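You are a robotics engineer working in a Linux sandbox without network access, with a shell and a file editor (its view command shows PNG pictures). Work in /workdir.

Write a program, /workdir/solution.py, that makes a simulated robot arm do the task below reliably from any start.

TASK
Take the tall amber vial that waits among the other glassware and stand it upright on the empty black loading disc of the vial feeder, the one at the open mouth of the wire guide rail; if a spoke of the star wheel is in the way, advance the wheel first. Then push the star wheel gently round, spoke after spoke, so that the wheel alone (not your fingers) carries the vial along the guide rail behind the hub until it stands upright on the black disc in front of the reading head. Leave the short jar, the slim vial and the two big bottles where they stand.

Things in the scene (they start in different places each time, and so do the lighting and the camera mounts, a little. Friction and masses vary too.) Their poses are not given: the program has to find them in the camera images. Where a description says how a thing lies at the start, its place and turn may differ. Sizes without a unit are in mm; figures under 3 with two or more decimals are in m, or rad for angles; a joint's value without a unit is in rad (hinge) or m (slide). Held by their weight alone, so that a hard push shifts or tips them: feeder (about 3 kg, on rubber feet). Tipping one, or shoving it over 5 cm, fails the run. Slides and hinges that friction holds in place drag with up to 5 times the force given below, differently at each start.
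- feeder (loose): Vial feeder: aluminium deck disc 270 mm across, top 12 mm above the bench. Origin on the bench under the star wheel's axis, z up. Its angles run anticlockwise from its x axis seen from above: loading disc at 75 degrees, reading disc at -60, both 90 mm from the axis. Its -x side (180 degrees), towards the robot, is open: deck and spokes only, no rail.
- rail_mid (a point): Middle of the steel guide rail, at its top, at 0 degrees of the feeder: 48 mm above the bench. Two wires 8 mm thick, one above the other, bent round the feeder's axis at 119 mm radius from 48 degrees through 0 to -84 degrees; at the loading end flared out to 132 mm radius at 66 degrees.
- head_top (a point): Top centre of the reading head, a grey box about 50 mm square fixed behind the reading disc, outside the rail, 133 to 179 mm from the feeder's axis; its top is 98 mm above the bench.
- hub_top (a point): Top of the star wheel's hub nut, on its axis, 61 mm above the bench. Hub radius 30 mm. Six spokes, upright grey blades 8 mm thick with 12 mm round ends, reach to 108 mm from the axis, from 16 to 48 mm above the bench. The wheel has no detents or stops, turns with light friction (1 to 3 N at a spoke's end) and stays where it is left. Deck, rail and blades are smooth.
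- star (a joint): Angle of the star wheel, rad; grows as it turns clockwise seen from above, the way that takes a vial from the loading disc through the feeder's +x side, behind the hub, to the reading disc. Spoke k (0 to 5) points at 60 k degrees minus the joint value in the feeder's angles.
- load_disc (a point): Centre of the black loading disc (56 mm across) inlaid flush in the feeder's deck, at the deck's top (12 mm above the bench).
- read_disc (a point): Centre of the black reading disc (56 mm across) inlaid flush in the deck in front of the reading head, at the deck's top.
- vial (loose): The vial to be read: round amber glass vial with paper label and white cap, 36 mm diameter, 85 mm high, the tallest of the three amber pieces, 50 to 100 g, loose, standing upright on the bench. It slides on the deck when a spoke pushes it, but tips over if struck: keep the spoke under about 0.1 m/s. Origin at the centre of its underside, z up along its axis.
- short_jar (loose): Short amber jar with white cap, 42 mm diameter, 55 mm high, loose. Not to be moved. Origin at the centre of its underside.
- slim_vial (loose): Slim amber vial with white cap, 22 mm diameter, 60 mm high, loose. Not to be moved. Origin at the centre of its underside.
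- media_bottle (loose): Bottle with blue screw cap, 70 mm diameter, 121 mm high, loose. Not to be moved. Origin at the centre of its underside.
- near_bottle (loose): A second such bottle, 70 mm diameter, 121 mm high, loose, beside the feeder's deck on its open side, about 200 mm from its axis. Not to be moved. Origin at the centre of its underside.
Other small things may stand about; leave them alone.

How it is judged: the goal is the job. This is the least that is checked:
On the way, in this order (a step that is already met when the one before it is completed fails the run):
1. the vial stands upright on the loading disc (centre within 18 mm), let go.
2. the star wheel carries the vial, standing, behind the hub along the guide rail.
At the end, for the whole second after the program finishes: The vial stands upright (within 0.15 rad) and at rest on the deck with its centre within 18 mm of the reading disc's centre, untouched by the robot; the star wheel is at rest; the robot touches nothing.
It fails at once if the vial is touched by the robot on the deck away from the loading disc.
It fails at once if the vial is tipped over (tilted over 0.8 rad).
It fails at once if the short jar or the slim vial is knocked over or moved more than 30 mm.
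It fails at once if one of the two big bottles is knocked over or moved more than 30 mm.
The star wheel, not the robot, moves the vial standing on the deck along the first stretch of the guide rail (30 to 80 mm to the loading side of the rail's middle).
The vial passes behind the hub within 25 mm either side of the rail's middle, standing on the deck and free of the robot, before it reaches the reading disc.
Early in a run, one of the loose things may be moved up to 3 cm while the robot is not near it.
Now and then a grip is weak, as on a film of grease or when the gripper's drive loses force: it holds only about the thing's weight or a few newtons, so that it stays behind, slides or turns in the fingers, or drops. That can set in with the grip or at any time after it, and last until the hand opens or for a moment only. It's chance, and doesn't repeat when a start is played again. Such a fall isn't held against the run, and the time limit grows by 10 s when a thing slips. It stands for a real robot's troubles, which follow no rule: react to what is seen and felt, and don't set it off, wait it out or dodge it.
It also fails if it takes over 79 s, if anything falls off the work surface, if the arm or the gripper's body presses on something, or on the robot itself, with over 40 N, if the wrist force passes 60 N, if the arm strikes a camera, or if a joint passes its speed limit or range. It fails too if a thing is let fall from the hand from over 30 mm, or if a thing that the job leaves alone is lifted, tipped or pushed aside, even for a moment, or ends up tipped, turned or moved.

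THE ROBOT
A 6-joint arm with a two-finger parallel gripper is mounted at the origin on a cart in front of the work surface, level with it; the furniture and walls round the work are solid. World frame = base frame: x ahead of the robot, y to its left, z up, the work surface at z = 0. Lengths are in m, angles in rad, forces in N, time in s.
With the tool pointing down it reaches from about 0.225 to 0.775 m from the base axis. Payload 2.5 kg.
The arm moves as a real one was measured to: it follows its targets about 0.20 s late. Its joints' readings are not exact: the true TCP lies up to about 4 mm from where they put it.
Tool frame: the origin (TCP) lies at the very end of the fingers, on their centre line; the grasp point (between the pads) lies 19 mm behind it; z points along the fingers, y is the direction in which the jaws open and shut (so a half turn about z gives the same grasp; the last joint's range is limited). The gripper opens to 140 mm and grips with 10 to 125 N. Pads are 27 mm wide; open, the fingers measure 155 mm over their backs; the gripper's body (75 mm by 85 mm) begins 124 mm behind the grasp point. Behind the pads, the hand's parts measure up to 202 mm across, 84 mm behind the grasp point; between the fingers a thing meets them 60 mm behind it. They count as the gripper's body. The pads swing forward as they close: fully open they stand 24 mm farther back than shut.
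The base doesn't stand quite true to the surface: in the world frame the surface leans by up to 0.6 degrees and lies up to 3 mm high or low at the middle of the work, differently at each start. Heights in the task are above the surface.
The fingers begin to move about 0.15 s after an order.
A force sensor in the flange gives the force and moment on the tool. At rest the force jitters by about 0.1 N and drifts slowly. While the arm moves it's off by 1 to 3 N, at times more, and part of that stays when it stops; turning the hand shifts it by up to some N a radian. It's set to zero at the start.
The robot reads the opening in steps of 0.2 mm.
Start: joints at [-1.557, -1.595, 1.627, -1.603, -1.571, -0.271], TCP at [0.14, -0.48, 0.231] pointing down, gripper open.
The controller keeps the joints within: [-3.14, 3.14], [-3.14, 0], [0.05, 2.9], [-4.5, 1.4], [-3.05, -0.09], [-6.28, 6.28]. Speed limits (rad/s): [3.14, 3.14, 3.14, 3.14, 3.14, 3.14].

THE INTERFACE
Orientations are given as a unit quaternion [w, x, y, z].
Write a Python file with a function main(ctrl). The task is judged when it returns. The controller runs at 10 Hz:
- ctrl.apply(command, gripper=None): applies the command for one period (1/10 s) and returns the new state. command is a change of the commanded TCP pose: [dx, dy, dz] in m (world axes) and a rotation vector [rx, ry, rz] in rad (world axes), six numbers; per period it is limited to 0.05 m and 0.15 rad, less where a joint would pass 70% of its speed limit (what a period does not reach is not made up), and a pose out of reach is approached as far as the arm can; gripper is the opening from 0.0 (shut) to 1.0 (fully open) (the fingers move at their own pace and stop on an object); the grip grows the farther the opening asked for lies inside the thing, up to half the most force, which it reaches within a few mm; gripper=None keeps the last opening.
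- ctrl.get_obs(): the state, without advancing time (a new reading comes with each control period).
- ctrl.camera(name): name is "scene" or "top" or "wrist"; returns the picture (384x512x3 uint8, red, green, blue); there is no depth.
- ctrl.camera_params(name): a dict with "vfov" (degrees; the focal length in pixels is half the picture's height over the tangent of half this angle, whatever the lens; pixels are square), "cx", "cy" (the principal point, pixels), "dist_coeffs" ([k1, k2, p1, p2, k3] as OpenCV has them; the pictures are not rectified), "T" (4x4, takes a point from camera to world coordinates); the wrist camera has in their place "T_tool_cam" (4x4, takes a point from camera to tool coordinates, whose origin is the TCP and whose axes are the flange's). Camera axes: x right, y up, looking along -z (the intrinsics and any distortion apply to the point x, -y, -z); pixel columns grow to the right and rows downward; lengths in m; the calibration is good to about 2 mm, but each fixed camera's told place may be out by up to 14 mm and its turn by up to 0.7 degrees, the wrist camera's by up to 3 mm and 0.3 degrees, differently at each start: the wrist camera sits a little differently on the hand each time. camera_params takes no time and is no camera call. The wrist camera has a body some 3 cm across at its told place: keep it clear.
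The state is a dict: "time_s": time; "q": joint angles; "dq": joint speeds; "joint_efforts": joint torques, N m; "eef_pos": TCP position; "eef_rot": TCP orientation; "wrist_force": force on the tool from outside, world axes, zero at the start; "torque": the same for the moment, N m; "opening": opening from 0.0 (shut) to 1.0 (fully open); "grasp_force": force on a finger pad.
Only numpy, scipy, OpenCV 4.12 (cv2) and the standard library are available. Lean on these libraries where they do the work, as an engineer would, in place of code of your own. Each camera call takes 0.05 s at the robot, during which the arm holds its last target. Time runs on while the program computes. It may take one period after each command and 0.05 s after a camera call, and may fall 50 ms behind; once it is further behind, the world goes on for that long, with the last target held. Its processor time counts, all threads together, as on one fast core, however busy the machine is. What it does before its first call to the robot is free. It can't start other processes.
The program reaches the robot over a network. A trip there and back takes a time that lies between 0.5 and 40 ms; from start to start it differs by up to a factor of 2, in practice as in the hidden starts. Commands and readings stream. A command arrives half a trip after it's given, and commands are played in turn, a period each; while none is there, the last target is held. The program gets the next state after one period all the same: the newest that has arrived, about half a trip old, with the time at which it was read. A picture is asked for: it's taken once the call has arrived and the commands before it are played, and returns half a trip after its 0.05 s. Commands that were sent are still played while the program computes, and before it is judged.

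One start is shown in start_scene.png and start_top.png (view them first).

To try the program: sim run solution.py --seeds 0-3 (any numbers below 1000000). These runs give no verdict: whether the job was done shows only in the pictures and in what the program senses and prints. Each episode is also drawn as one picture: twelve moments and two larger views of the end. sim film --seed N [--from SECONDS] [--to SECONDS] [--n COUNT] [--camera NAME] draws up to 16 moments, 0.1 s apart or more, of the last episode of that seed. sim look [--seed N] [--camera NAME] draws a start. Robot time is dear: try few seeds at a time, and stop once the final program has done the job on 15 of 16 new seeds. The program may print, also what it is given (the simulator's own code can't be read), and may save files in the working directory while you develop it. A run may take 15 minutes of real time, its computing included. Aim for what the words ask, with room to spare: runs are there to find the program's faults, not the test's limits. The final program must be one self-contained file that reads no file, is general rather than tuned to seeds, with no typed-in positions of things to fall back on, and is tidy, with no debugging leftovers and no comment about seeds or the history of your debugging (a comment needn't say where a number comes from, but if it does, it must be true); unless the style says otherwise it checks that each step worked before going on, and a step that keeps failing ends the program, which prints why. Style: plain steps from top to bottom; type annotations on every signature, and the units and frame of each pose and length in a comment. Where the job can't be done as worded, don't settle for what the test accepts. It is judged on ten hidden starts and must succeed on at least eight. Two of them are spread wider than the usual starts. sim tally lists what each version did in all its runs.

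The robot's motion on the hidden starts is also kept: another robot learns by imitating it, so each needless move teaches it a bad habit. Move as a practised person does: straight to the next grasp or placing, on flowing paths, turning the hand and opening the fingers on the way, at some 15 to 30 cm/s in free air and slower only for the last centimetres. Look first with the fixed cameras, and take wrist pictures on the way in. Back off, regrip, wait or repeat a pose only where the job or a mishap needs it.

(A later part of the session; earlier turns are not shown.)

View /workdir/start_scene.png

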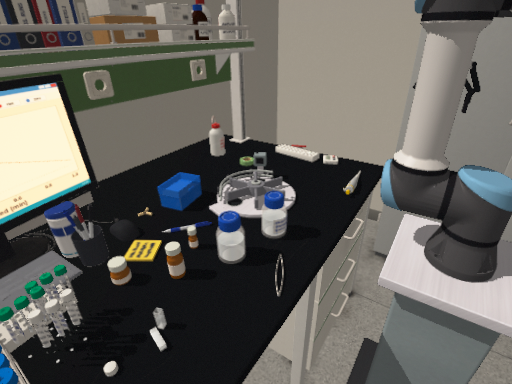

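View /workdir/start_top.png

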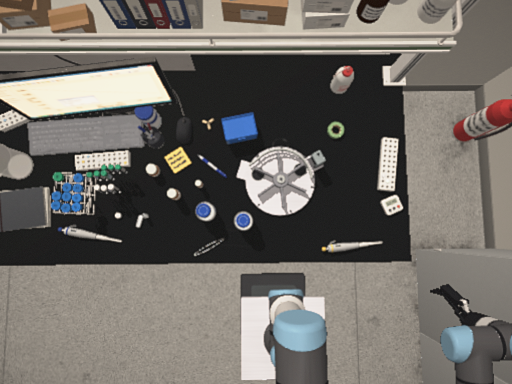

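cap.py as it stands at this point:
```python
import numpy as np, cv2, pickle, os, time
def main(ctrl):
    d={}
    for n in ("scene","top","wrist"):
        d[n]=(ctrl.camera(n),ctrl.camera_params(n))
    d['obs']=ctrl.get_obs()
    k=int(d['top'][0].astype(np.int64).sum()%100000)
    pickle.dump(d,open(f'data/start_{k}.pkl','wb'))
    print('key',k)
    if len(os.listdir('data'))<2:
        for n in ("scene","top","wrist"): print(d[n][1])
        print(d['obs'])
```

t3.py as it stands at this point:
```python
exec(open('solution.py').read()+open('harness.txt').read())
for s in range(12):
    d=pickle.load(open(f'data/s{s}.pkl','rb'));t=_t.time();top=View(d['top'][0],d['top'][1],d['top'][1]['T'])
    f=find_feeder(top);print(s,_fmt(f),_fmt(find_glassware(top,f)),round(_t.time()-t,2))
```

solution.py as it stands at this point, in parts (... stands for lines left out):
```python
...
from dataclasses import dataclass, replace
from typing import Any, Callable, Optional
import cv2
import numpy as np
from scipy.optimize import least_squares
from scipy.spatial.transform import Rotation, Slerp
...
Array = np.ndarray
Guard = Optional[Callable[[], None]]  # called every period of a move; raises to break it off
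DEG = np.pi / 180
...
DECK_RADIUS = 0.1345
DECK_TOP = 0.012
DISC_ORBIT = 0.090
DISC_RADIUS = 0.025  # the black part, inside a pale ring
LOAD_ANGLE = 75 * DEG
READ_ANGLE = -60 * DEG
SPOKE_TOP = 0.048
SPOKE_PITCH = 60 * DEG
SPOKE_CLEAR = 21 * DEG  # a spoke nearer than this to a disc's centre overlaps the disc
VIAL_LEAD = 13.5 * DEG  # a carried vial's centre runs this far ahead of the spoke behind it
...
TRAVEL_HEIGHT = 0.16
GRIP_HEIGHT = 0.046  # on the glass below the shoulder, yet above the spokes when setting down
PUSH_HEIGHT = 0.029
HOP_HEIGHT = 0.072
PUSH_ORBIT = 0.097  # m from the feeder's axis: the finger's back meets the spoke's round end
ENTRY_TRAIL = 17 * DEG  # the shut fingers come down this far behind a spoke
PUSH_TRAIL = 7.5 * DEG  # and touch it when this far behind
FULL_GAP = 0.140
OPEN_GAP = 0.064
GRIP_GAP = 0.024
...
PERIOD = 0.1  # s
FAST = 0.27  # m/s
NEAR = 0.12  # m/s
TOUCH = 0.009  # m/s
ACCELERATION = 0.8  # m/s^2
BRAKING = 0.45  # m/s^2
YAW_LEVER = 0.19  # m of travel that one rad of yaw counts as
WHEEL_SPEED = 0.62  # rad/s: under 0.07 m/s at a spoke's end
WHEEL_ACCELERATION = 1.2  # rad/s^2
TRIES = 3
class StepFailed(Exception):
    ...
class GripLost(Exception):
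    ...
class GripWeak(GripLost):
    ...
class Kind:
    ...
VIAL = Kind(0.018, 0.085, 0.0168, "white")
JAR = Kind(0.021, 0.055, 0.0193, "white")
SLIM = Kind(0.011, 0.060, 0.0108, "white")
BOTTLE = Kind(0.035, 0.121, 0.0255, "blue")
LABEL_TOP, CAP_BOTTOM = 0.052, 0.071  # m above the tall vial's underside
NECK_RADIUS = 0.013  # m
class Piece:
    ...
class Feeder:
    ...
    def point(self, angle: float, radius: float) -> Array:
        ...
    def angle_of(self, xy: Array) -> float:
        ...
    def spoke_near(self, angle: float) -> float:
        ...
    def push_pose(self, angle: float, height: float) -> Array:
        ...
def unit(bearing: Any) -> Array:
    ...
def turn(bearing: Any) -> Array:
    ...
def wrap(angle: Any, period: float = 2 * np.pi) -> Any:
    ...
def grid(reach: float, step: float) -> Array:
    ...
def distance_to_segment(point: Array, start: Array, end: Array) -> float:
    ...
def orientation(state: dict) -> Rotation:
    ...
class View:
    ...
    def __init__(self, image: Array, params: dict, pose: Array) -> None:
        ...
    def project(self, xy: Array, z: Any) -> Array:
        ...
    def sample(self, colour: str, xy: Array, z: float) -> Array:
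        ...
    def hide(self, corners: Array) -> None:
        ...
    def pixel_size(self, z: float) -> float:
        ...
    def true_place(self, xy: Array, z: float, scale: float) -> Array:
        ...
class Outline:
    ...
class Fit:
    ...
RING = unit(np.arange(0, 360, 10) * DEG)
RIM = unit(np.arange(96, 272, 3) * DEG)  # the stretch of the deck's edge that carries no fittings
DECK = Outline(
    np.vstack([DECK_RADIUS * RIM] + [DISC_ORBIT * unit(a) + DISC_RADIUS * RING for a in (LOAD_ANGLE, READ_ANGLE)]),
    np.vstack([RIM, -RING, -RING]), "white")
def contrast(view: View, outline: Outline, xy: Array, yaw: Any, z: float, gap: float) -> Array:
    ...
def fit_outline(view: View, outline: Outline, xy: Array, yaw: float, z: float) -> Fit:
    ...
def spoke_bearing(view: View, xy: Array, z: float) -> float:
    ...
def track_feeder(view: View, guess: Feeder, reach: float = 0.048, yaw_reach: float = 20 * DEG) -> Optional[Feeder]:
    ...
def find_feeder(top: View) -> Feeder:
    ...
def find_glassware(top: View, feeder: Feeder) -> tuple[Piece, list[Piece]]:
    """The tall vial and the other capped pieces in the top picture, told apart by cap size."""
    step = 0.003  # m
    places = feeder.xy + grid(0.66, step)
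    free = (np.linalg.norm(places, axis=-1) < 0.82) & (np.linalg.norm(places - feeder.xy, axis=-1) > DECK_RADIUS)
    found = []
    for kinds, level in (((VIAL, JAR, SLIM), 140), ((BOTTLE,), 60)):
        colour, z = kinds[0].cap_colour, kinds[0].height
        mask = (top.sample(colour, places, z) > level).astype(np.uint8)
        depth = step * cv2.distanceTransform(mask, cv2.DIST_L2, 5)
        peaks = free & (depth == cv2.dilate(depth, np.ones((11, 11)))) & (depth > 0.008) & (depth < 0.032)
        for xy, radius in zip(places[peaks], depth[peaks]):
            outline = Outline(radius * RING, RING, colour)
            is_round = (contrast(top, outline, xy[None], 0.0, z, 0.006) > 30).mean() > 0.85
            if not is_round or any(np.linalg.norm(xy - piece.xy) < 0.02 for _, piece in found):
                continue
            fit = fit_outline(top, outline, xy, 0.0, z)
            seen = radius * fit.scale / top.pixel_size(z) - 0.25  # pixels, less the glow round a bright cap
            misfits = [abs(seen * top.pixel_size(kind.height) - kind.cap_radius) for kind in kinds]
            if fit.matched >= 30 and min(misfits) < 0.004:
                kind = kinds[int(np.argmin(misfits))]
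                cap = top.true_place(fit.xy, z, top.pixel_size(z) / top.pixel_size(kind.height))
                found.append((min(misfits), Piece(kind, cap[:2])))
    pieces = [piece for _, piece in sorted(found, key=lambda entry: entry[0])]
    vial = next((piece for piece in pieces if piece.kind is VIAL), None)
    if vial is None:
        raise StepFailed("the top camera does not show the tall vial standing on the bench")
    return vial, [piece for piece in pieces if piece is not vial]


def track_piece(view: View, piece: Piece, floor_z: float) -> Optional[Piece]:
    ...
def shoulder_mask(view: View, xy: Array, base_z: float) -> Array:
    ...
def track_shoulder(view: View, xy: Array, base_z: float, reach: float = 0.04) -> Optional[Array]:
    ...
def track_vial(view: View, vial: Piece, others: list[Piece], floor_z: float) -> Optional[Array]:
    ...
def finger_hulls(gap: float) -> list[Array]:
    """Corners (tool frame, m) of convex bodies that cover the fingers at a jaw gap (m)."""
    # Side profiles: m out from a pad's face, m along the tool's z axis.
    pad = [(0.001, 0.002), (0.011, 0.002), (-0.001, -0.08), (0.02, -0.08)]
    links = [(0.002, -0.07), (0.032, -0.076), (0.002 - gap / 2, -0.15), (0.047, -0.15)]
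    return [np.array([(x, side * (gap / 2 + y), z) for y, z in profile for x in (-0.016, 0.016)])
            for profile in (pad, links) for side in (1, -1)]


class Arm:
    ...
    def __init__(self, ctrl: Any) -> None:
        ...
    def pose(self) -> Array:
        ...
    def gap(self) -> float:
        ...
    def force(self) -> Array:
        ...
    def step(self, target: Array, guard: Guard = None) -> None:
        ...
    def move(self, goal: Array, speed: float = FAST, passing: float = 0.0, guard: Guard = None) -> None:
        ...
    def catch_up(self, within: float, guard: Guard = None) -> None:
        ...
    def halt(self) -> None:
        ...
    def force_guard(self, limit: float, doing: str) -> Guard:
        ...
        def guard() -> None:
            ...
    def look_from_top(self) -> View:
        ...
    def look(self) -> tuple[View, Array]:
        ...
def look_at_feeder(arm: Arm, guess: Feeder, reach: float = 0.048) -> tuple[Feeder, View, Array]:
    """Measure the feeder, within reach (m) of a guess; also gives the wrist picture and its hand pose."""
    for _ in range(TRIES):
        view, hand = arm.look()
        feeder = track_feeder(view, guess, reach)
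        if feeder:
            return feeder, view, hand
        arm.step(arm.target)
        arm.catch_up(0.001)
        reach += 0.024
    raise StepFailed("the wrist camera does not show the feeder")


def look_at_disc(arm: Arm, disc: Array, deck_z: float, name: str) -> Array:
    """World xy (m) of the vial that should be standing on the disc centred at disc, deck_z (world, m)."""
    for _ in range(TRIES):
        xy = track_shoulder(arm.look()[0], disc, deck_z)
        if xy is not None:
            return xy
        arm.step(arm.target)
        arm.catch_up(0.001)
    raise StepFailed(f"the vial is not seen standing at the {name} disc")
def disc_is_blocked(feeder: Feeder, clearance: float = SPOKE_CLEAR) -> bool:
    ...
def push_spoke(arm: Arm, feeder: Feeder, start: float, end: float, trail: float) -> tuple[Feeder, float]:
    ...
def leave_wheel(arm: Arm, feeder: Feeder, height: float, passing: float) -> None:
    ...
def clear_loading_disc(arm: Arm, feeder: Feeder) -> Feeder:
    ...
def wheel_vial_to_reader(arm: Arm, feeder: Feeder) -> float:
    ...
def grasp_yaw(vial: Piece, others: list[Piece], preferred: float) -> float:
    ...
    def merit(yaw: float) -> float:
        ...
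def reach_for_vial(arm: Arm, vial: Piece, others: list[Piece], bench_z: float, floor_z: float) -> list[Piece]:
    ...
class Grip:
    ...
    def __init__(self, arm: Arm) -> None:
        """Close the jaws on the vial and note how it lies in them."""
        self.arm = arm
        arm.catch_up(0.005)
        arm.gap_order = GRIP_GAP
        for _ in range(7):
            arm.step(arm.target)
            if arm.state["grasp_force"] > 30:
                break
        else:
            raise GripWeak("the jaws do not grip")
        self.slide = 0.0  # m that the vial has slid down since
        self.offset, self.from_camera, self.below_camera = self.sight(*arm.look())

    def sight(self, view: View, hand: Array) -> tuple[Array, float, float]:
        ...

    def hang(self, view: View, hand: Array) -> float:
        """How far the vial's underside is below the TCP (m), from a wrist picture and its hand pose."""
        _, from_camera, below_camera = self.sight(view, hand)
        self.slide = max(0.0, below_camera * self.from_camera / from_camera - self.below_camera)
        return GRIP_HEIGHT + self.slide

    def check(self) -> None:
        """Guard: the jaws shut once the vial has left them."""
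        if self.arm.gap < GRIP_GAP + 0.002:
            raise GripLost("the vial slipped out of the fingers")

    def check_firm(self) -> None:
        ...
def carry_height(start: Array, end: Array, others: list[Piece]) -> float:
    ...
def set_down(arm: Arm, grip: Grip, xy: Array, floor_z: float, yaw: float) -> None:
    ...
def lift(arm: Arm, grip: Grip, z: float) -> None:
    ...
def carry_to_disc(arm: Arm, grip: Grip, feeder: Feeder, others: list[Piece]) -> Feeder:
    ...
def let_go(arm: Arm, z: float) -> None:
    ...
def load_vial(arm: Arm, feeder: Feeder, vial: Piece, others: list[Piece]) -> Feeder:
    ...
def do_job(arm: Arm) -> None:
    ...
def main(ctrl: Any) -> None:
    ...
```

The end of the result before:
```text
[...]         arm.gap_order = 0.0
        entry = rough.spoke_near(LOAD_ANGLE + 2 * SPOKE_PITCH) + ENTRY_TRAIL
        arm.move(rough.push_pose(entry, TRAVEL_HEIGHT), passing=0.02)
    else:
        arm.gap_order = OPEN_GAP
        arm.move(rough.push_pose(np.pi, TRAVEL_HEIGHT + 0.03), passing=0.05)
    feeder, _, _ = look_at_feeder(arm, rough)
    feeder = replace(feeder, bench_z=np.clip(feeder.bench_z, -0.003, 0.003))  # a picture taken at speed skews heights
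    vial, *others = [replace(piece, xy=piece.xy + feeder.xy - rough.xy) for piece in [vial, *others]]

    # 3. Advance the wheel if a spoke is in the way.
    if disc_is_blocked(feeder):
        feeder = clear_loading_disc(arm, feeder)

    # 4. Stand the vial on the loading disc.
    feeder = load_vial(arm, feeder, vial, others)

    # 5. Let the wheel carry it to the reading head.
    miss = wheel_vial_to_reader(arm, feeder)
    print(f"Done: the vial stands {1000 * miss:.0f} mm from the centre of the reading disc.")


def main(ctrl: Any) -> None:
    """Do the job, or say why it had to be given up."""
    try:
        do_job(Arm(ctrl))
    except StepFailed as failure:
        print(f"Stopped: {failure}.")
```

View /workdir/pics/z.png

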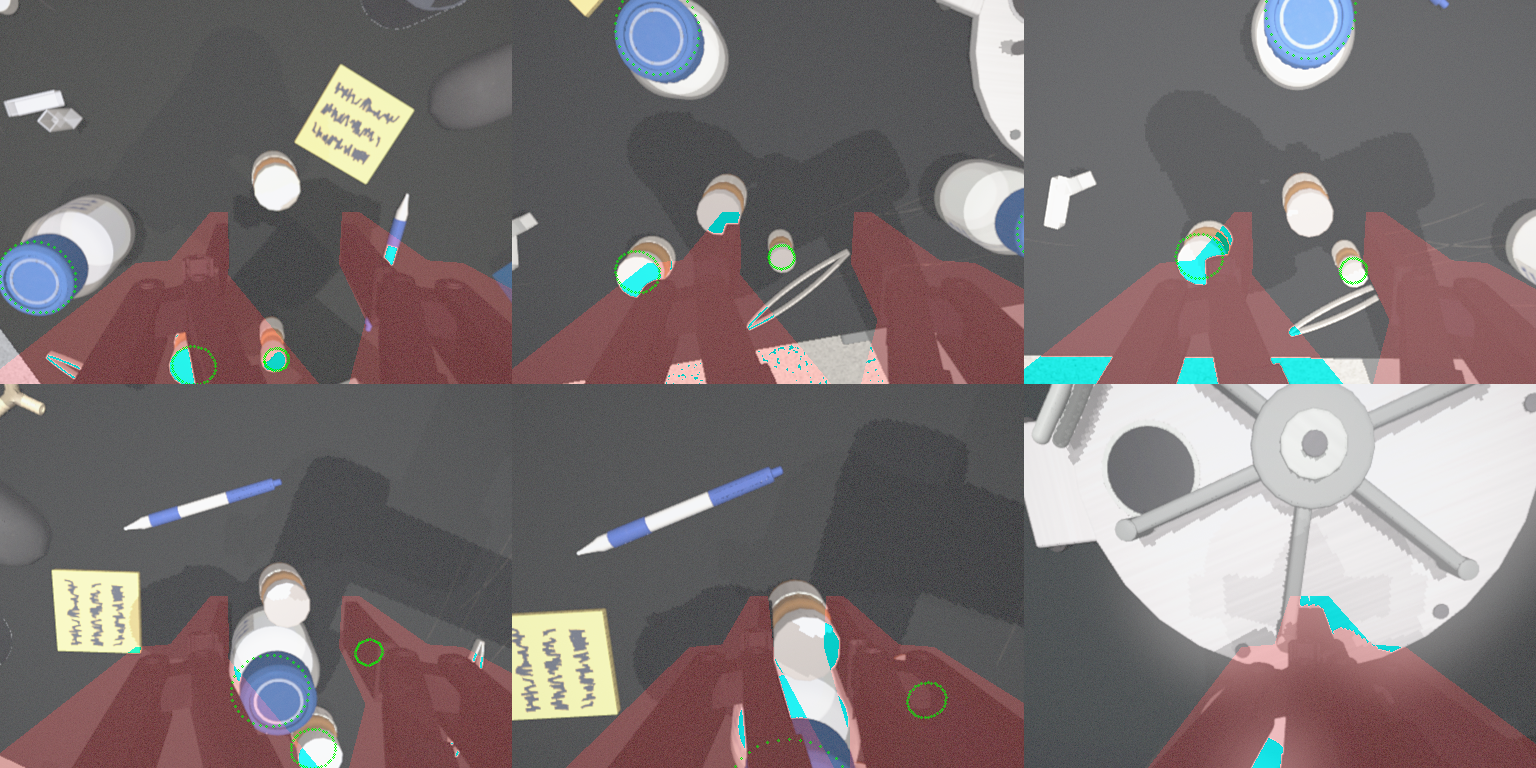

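```bash
cd /workdir; python3 - <<'E'
exec(open('ed.py').read())
between('        self.slide = 0.0  # m that','    def check(self)','''        view, hand = arm.look()
        base_z = hand[2] - GRIP_HEIGHT
        xy = track_shoulder(view, hand[:2], base_z, 0.018)
        if xy is None:
            raise GripLost("the vial is not seen between the fingers")
        self.offset = (xy - hand[:2]) @ turn(-hand[3])  # its axis from the TCP, m, world axes at hand yaw 0
        self.from_camera = np.linalg.norm(xy - view.position[:2])  # level distance of its axis, m
        self.below_camera = view.position[2] - base_z - LABEL_TOP  # depth of its shoulder, m
        self.slide = 0.0  # m that it has slid down since

    def hang(self, view: View, hand: Array) -> float:
        """How far the vial's underside is below the TCP (m), updated from a wrist picture and its hand pose."""
        xy = track_shoulder(view, hand[:2], hand[2] - GRIP_HEIGHT - self.slide, 0.018)
        if xy is not None:  # a vial that has slid down looks nearer to the spot below the camera
            depth = (self.below_camera + self.slide) * self.from_camera / np.linalg.norm(xy - view.position[:2])
            self.slide = max(0.0, depth - self.below_camera)
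        return GRIP_HEIGHT + self.slide

''')
rep('(0.002 - gap / 2, -0.15)','(0.008 - gap / 2, -0.15)')
rep('> 30).mean() > 0.85','> 30).mean() > 0.75')
rep('fit.matched >= 30 and','fit.matched >= 27 and')
rep('''                found.append((min(misfits), Piece(kind, cap[:2])))''','''                found.append((min(misfits) + 0.0002 * (len(RING) - fit.matched), Piece(kind, cap[:2])))''')
rep("    found = []\n","    found = []  # (how poorly its size and edge fit, piece)\n")
save()
E
mkdir -p tops; cat > cap.py <<'E'
import pickle
def main(ctrl):
    p=ctrl.camera_params('top');k=int(abs(p['T'][0,3])*1e8)%1000000
    pickle.dump((ctrl.camera('top'),p),open(f'tops/{k}.pkl','wb'));print(k)
E
sim run cap.py --seeds 100-135 | grep -E "^    " | tr -d ' ' > tops/keys
cat > t3.py <<'E'
src=open('solution.py').read().replace("    pieces = [piece for _, piece in sorted","    print('  ',sorted((round(float(m)*1e3,1),_fmt(p)) for m,p in found if p.kind in (VIAL,JAR)),'bottles',sum(p.kind is BOTTLE for _,p in found))\n    pieces = [piece for _, piece in sorted")
exec(src+open('harness.txt').read())
L=[pickle.load(open(f'tops/{k}.pkl','rb')) for k in open('tops/keys').read().split()]+[pickle.load(open(f'data/s{s}.pkl','rb'))['top'] for s in range(12)]
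for i,(im,p) in enumerate(L):
    top=View(im,p,p['T']);f=find_feeder(top);print(100+i,_fmt(f),end='');find_glassware(top,f)
E
python3 t3.py
```

```text
100 F(500.4,-53.0 z0.0 yaw-21.0 sp6.0)   [(0.1, 'P85(453.0,227.2)'), (0.2, 'P55(515.2,372.3)')] bottles 2
101 F(592.6,-20.5 z0.0 yaw3.6 sp36.4)   [(0.1, 'P85(492.9,300.7)'), (0.2, 'P55(453.9,230.7)')] bottles 2
102 F(553.4,-130.3 z0.0 yaw-8.9 sp26.9)   [(0.2, 'P85(516.9,299.3)'), (0.5, 'P55(595.7,329.9)'), (4.6, 'P85(356.6,-188.5)')] bottles 2
103 F(546.9,-73.7 z0.0 yaw16.8 sp19.2)   [(0.2, 'P55(581.4,335.2)'), (0.2, 'P85(462.7,360.7)')] bottles 2
104 F(485.0,-41.4 z0.0 yaw-16.7 sp35.2)   [(0.0, 'P55(408.0,383.9)'), (0.0, 'P85(452.4,207.0)'), (4.4, 'P85(328.9,-189.8)')] bottles 2
105 F(596.4,-91.2 z0.0 yaw0.2 sp24.8)   [(0.1, 'P55(518.1,340.9)'), (0.3, 'P85(498.6,437.3)')] bottles 2
106 F(595.0,-71.9 z0.0 yaw-2.5 sp48.0)   [(0.1, 'P55(452.4,250.5)'), (0.1, 'P85(411.2,408.2)')] bottles 2
107 F(580.7,-86.8 z0.0 yaw9.8 sp3.2)   [(0.1, 'P85(502.1,220.9)'), (0.2, 'P55(449.6,351.7)')] bottles 2
108 F(565.9,-185.4 z0.0 yaw-6.7 sp6.7)   [(0.2, 'P85(468.7,216.0)'), (0.3, 'P55(421.7,361.3)')] bottles 2
109 F(537.0,-129.3 z0.0 yaw-6.9 sp28.9)   [(0.1, 'P55(416.1,306.3)'), (0.3, 'P85(509.7,198.7)')] bottles 2
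110 F(520.7,-114.9 z0.0 yaw-0.0 sp18.5)   [(0.1, 'P55(383.8,443.8)'), (0.2, 'P85(455.9,298.0)'), (3.8, 'P85(317.0,-197.7)')] bottles 2
111 F(515.7,-70.5 z0.0 yaw6.5 sp1.5)   [(0.0, 'P55(556.0,389.0)'), (0.0, 'P85(475.5,184.3)')] bottles 2
112 F(600.5,-64.2 z0.0 yaw-22.6 sp47.6)   [(0.0, 'P85(574.6,428.1)'), (0.1, 'P55(450.4,400.9)')] bottles 2
113 F(568.7,-112.7 z0.0 yaw4.5 sp51.5)   [(0.0, 'P85(515.3,322.2)'), (0.2, 'P55(593.8,265.7)')] bottles 2
114 F(540.9,-182.7 z0.0 yaw10.7 sp25.3)   [(0.2, 'P55(448.7,254.4)'), (0.2, 'P85(534.0,165.0)')] bottles 2
115 F(545.0,22.0 z0.0 yaw14.8 sp33.2)   [(0.1, 'P55(551.0,283.4)'), (0.1, 'P85(583.2,359.5)')] bottles 2
116 F(526.1,-4.2 z0.0 yaw20.8 sp24.7)   [(0.1, 'P85(464.9,349.0)'), (0.2, 'P55(460.3,257.0)')] bottles 2
117 F(573.6,-112.1 z0.0 yaw-6.9 sp36.4)   [(0.6, 'P55(578.2,434.0)'), (0.6, 'P85(547.4,344.4)')] bottles 2
118 F(572.4,-139.2 z0.0 yaw-13.3 sp5.3)   [(0.1, 'P55(417.9,403.8)'), (0.1, 'P85(481.0,474.4)')] bottles 2
119 F(549.1,-29.5 z0.0 yaw-17.7 sp59.2)   [(0.1, 'P85(483.1,346.3)'), (0.3, 'P55(563.2,370.6)')] bottles 2
120 F(571.6,-144.5 z0.0 yaw7.3 sp37.7)   [(0.1, 'P55(490.8,383.4)'), (0.1, 'P85(398.1,450.0)')] bottles 2
121 F(567.8,-57.8 z0.0 yaw3.3 sp36.7)   [(0.1, 'P55(573.9,263.8)'), (0.1, 'P85(566.8,342.2)')] bottles 2
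122 F(541.4,-142.6 z0.0 yaw-13.4 sp55.4)   [(0.0, 'P55(543.1,284.7)'), (0.1, 'P85(425.2,351.1)')] bottles 2
123 F(584.0,-147.3 z0.0 yaw-14.4 sp45.4)   [(0.1, 'P55(547.1,401.0)'), (0.2, 'P85(578.6,203.8)'), (2.9, 'P85(352.0,-186.5)')] bottles 2
124 F(611.8,-50.6 z0.0 yaw11.1 sp23.4)   [(0.0, 'P55(552.3,363.1)'), (0.2, 'P85(479.4,362.9)'), (4.6, 'P85(360.9,-196.7)')] bottles 2
125 F(470.2,-40.3 z0.0 yaw-14.5 sp7.5)   [(0.0, 'P55(559.3,380.8)'), (0.0, 'P85(346.2,412.2)')] bottles 2
126 F(534.4,-115.3 z0.0 yaw21.4 sp4.1)   [(0.0, 'P85(471.8,366.9)'), (0.1, 'P55(571.9,423.0)')] bottles 2
127 F(562.6,-80.3 z0.0 yaw18.8 sp8.2)   [(0.2, 'P55(484.6,382.2)'), (0.3, 'P85(572.3,329.0)'), (4.2, 'P85(344.5,-186.7)')] bottles 2
128 F(526.2,-49.3 z0.0 yaw-3.8 sp6.8)   [(0.0, 'P85(562.7,338.3)'), (0.3, 'P55(560.4,267.8)')] bottles 2
129 F(543.0,-126.8 z0.0 yaw18.6 sp38.4)   [(0.2, 'P55(440.0,245.4)'), (0.2, 'P85(504.0,369.0)'), (4.2, 'P85(336.2,-199.5)')] bottles 2
130 F(573.7,-147.5 z0.0 yaw-3.3 sp27.3)   [(0.5, 'P55(433.4,270.6)'), (0.5, 'P85(542.0,332.3)')] bottles 2
131 F(562.9,-71.5 z0.0 yaw-15.1 sp24.1)   [(0.2, 'P55(566.9,368.0)'), (0.2, 'P85(507.8,179.2)')] bottles 2
132 F(560.6,-72.5 z0.0 yaw18.3 sp1.2)   [(0.3, 'P55(593.4,378.6)'), (0.4, 'P85(446.8,400.8)')] bottles 2
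133 F(511.9,-23.4 z0.0 yaw3.3 sp7.2)   [(0.3, 'P55(451.1,392.3)'), (0.3, 'P85(548.2,352.5)')] bottles 2
134 F(555.1,-42.0 z0.0 yaw12.6 sp18.9)   [(0.1, 'P55(503.4,386.2)'), (0.2, 'P85(547.6,275.2)')] bottles 2
135 F(551.0,-88.2 z0.0 yaw23.1 sp37.9)   [(0.1, 'P55(453.4,286.8)'), (0.5, 'P85(544.2,286.0)')] bottles 2
136 F(574.1,-31.7 z0.0 yaw-22.4 sp16.9)   [(0.1, 'P55(593.2,387.7)'), (0.1, 'P85(503.7,366.6)')] bottles 2
137 F(557.0,-15.2 z0.0 yaw20.5 sp35.5)   [(0.4, 'P55(445.0,380.1)'), (0.4, 'P85(545.6,231.8)'), (4.2, 'P85(332.5,-175.8)')] bottles 2
138 F(549.3,-23.9 z0.0 yaw-19.3 sp56.8)   [(0.2, 'P85(493.7,401.8)'), (0.4, 'P55(430.7,363.1)'), (4.5, 'P85(349.4,-192.6)')] bottles 2
139 F(520.1,-114.6 z0.0 yaw3.9 sp48.6)   [(0.2, 'P85(434.7,171.1)'), (0.4, 'P55(462.0,355.9)')] bottles 2
140 F(562.9,-120.6 z0.0 yaw-20.2 sp52.2)   [(0.1, 'P85(579.0,406.5)'), (0.4, 'P55(535.3,329.0)'), (2.0, 'P55(592.2,-286.0)')] bottles 2
141 F(560.9,-125.2 z0.0 yaw-11.6 sp59.1)   [(0.1, 'P85(590.5,272.1)'), (0.4, 'P55(454.6,383.9)'), (2.7, 'P55(617.1,-283.2)')] bottles 2
142 F(556.7,-112.3 z0.0 yaw-5.7 sp43.2)   [(0.1, 'P55(445.0,307.8)'), (0.2, 'P85(383.7,358.4)')] bottles 2
143 F(545.6,-162.4 z0.0 yaw-12.3 sp10.8)   [(0.4, 'P55(552.2,326.2)'), (0.6, 'P85(468.5,227.3)')] bottles 2
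144 F(541.6,-7.5 z0.0 yaw12.9 sp35.1)   [(0.1, 'P85(590.0,392.7)'), (0.3, 'P55(462.0,278.6)')] bottles 2
145 F(535.9,-13.5 z0.0 yaw11.8 sp5.7)   [(0.2, 'P85(558.9,396.9)'), (0.3, 'P55(519.6,325.4)')] bottles 2
146 F(531.6,-39.3 z0.0 yaw-16.3 sp7.3)   [(0.2, 'P85(451.0,353.9)'), (0.3, 'P55(408.0,420.1)')] bottles 2
147 F(539.7,-56.3 z0.0 yaw-21.8 sp54.3)   [(0.2, 'P55(389.6,377.2)'), (0.3, 'P85(533.4,240.3)')] bottles 2
```

```bash
cd /workdir; sim run solution.py --seeds 200-207 | sed 's/(forces.*limit)//'; sim run solution.py --seeds 208-215 | sed 's/(forces.*limit)//'
```

```text
seed 200: ran (29.41 s, 0.07 s of it while the program computed)
  peaks : {'wrist_N': 13.82, 'joint_speed': 0.46}
  printed:
    Mishap: the grip has gone weak.
    Done: the vial stands 6 mm from the centre of the reading disc.
seed 201: ran (26.53 s, 0.08 s of it while the program computed)
  peaks : {'wrist_N': 11.29, 'joint_speed': 0.45}
  printed:
    Done: the vial stands 6 mm from the centre of the reading disc.
seed 202: ran (27.56 s, 0.06 s of it while the program computed)
  peaks : {'wrist_N': 14.23, 'joint_speed': 0.44}
  printed:
    Done: the vial stands 6 mm from the centre of the reading disc.
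seed 203: ran (28.51 s, 0.08 s of it while the program computed)
  peaks : {'wrist_N': 12.86, 'joint_speed': 0.48}
  printed:
    Done: the vial stands 4 mm from the centre of the reading disc.
seed 204: ran (24.37 s, 0.08 s of it while the program computed)
  peaks : {'wrist_N': 14.71, 'joint_speed': 0.47}
  printed:
    Done: the vial stands 6 mm from the centre of the reading disc.
seed 205: ran (24.3 s, 0.09 s of it while the program computed)
  peaks : {'wrist_N': 10.18, 'joint_speed': 0.46}
  printed:
    Done: the vial stands 5 mm from the centre of the reading disc.
seed 206: ran (28.67 s, 0.09 s of it while the program computed)
  peaks : {'wrist_N': 16.68, 'joint_speed': 0.46}
  printed:
    Done: the vial stands 6 mm from the centre of the reading disc.
seed 207: ran (25.48 s, 0.08 s of it while the program computed)
  peaks : {'wrist_N': 10.72, 'joint_speed': 0.44}
  printed:
    Done: the vial stands 5 mm from the centre of the reading disc.
seed 200 drawn, picture: /workdir/pics/film_81_200.png
seed 201 drawn, picture: /workdir/pics/film_81_201.png
seed 202 drawn, picture: /workdir/pics/film_81_202.png
seed 203 drawn, picture: /workdir/pics/film_81_203.png
seed 204 drawn, picture: /workdir/pics/film_81_204.png
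seed 205 drawn, picture: /workdir/pics/film_81_205.png
seed 206 drawn, picture: /workdir/pics/film_81_206.png
seed 207 drawn, picture: /workdir/pics/film_81_207.png
8 run
seed 208: ran (26.35 s, 0.09 s of it while the program computed)
  peaks : {'wrist_N': 11.25, 'joint_speed': 0.46}
  printed:
    Done: the vial stands 6 mm from the centre of the reading disc.
seed 209: ran (28.37 s, 0.08 s of it while the program computed)
  peaks : {'wrist_N': 9.91, 'joint_speed': 0.47}
  printed:
    Done: the vial stands 6 mm from the centre of the reading disc.
seed 210: ran (29.47 s, 0.07 s of it while the program computed)
  peaks : {'wrist_N': 19.88, 'joint_speed': 0.43}
  printed:
    Done: the vial stands 7 mm from the centre of the reading disc.
seed 211: ran (28.16 s, 0.07 s of it while the program computed)
  peaks : {'wrist_N': 10.23, 'joint_speed': 0.45}
  printed:
    Done: the vial stands 5 mm from the centre of the reading disc.
seed 212: ran (29.66 s, 0.06 s of it while the program computed)
  peaks : {'wrist_N': 10.91, 'joint_speed': 0.43}
  printed:
    Done: the vial stands 5 mm from the centre of the reading disc.
seed 213: ran (26.65 s, 0.07 s of it while the program computed)
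  peaks : {'wrist_N': 11.74, 'joint_speed': 0.46}
  printed:
    Done: the vial stands 6 mm from the centre of the reading disc.
seed 214: ran (29.27 s, 0.06 s of it while the program computed)
  peaks : {'wrist_N': 18.74, 'joint_speed': 0.42}
  printed:
    Done: the vial stands 5 mm from the centre of the reading disc.
seed 215: ran (29.22 s, 0.07 s of it while the program computed)
  peaks : {'wrist_N': 13.87, 'joint_speed': 0.43}
  printed:
    Done: the vial stands 7 mm from the centre of the reading disc.
seed 208 drawn, picture: /workdir/pics/film_89_208.png
seed 209 drawn, picture: /workdir/pics/film_89_209.png
seed 210 drawn, picture: /workdir/pics/film_89_210.png
seed 211 drawn, picture: /workdir/pics/film_89_211.png
seed 212 drawn, picture: /workdir/pics/film_89_212.png
seed 213 drawn, picture: /workdir/pics/film_89_213.png
seed 214 drawn, picture: /workdir/pics/film_89_214.png
seed 215 drawn, picture: /workdir/pics/film_89_215.png
8 run
```

```bash
cd /workdir; python3 - <<'E'
import cv2,glob,numpy as np
A=[];B=[]
for s in range(200,216):
    im=cv2.imread(glob.glob(f'pics/film_*_{s}.png')[0])
    a=cv2.resize(im[675:,:600],(440,330));cv2.putText(a,str(s),(5,320),0,.7,(0,255,255),2);A.append(a)
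    f=cv2.cvtColor(im[:225,:300],6);l=cv2.cvtColor(im[450:675,900:],6)
    b=cv2.resize(np.dstack([l,l,f])[70:205,40:220],(480,360),interpolation=cv2.INTER_CUBIC);cv2.putText(b,str(s),(5,350),0,.7,(0,255,255),2);B.append(b)
for n,L in (('z',A),('y',B)): cv2.imwrite(f'pics/{n}.png',np.vstack([np.hstack(L[i:i+4]) for i in range(0,16,4)]))
E
sim tally | tail -8
```

View /workdir/pics/z.png

View /workdir/pics/y.png

```text
version 2, cap2.py: 5 runs, on seeds 0-2,5,11; peak wrist force 2 N, highest fall 0 mm, largest shift of a thing to be left alone 0 mm
version 3, dev.py: 2 runs, on seeds 0-1; peak wrist force 21 N, highest fall 0 mm, largest shift of a thing to be left alone 0 mm
version 4, dev.py: 8 runs, on seeds 2-9; peak wrist force 26 N, highest fall 0 mm, largest shift of a thing to be left alone 0 mm
version 5, dev.py: 8 runs, on seeds 9-16; peak wrist force 31 N, highest fall 0 mm, largest shift of a thing to be left alone 0 mm
version 6, dev.py: 1 runs, on seeds 15; peak wrist force 16 N, highest fall 0 mm, largest shift of a thing to be left alone 0 mm
version 7, dev.py: 1 runs, on seeds 8; peak wrist force 6 N, highest fall 46 mm, largest shift of a thing to be left alone 0 mm
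version 8, cap.py: 36 runs, on seeds 100-135; peak wrist force 0 N, highest fall 0 mm, largest shift of a thing to be left alone 0 mm
version 9, solution.py as it stands: 16 runs, on seeds 200-215; peak wrist force 20 N, highest fall 0 mm, largest shift of a thing to be left alone 0 mm
```

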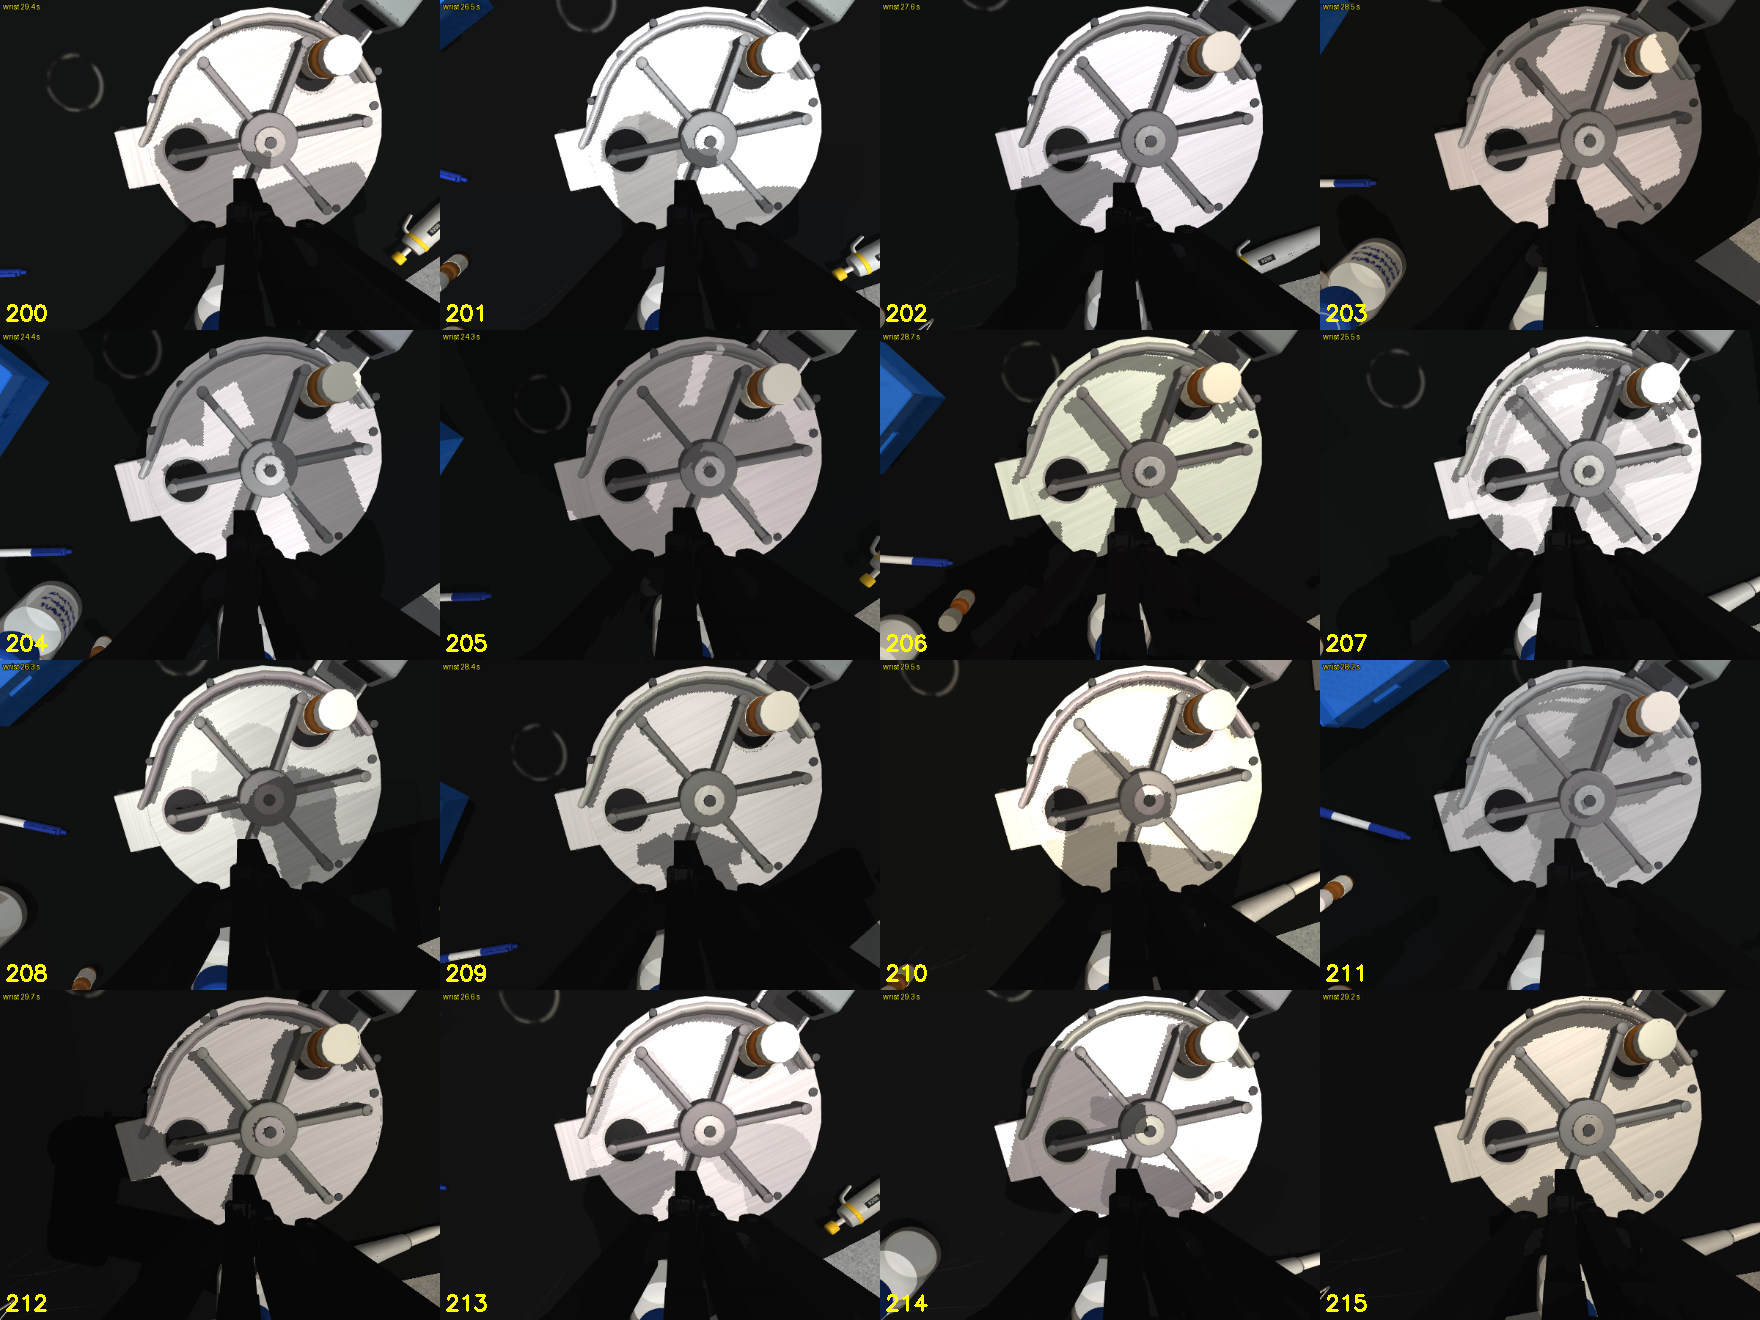

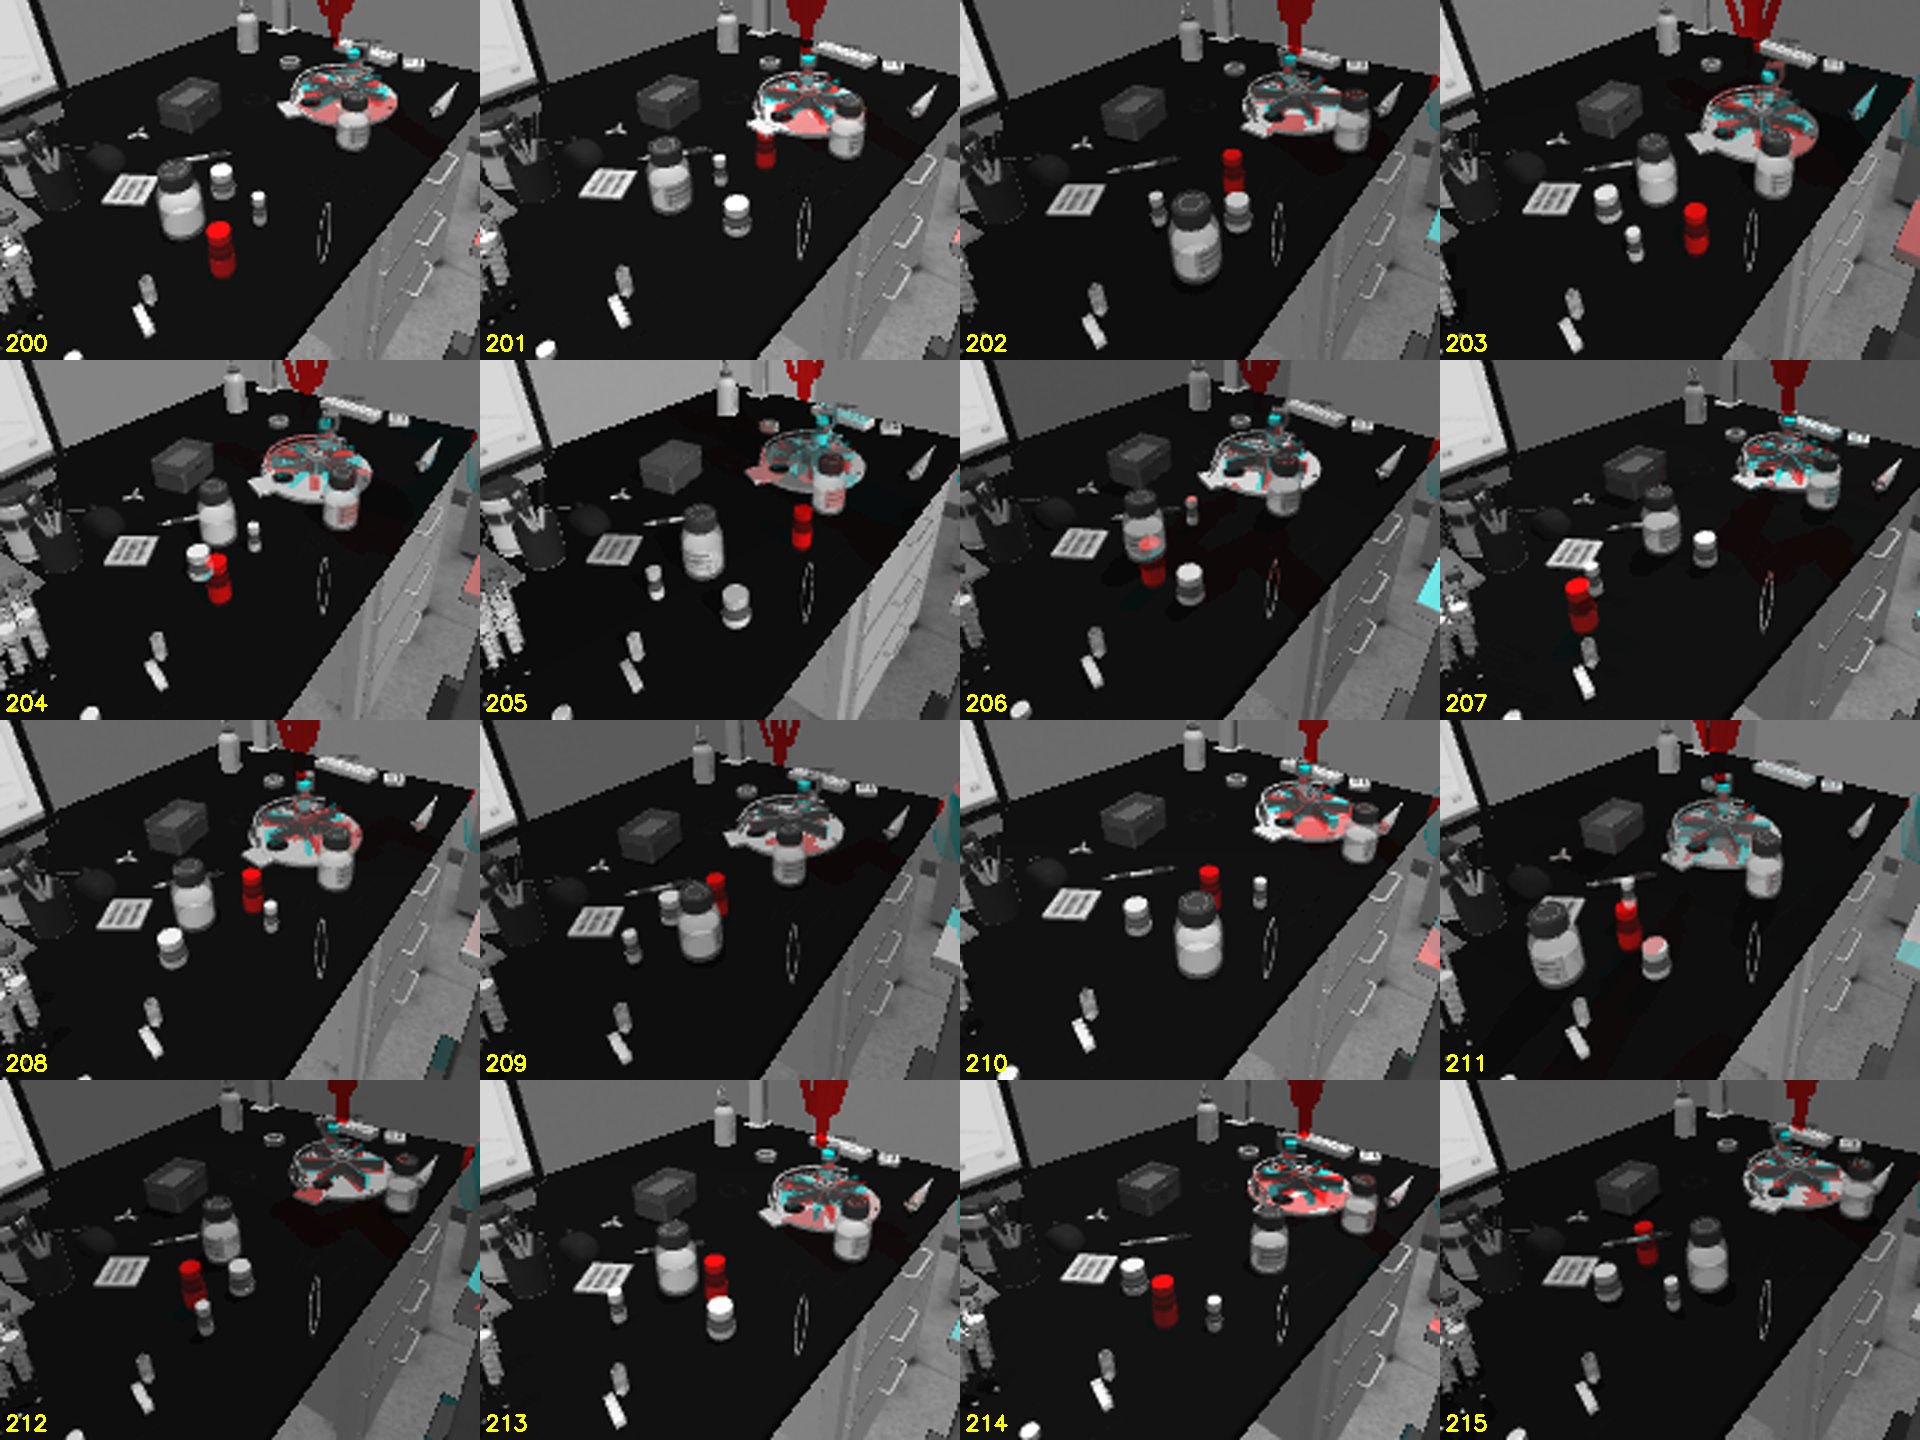

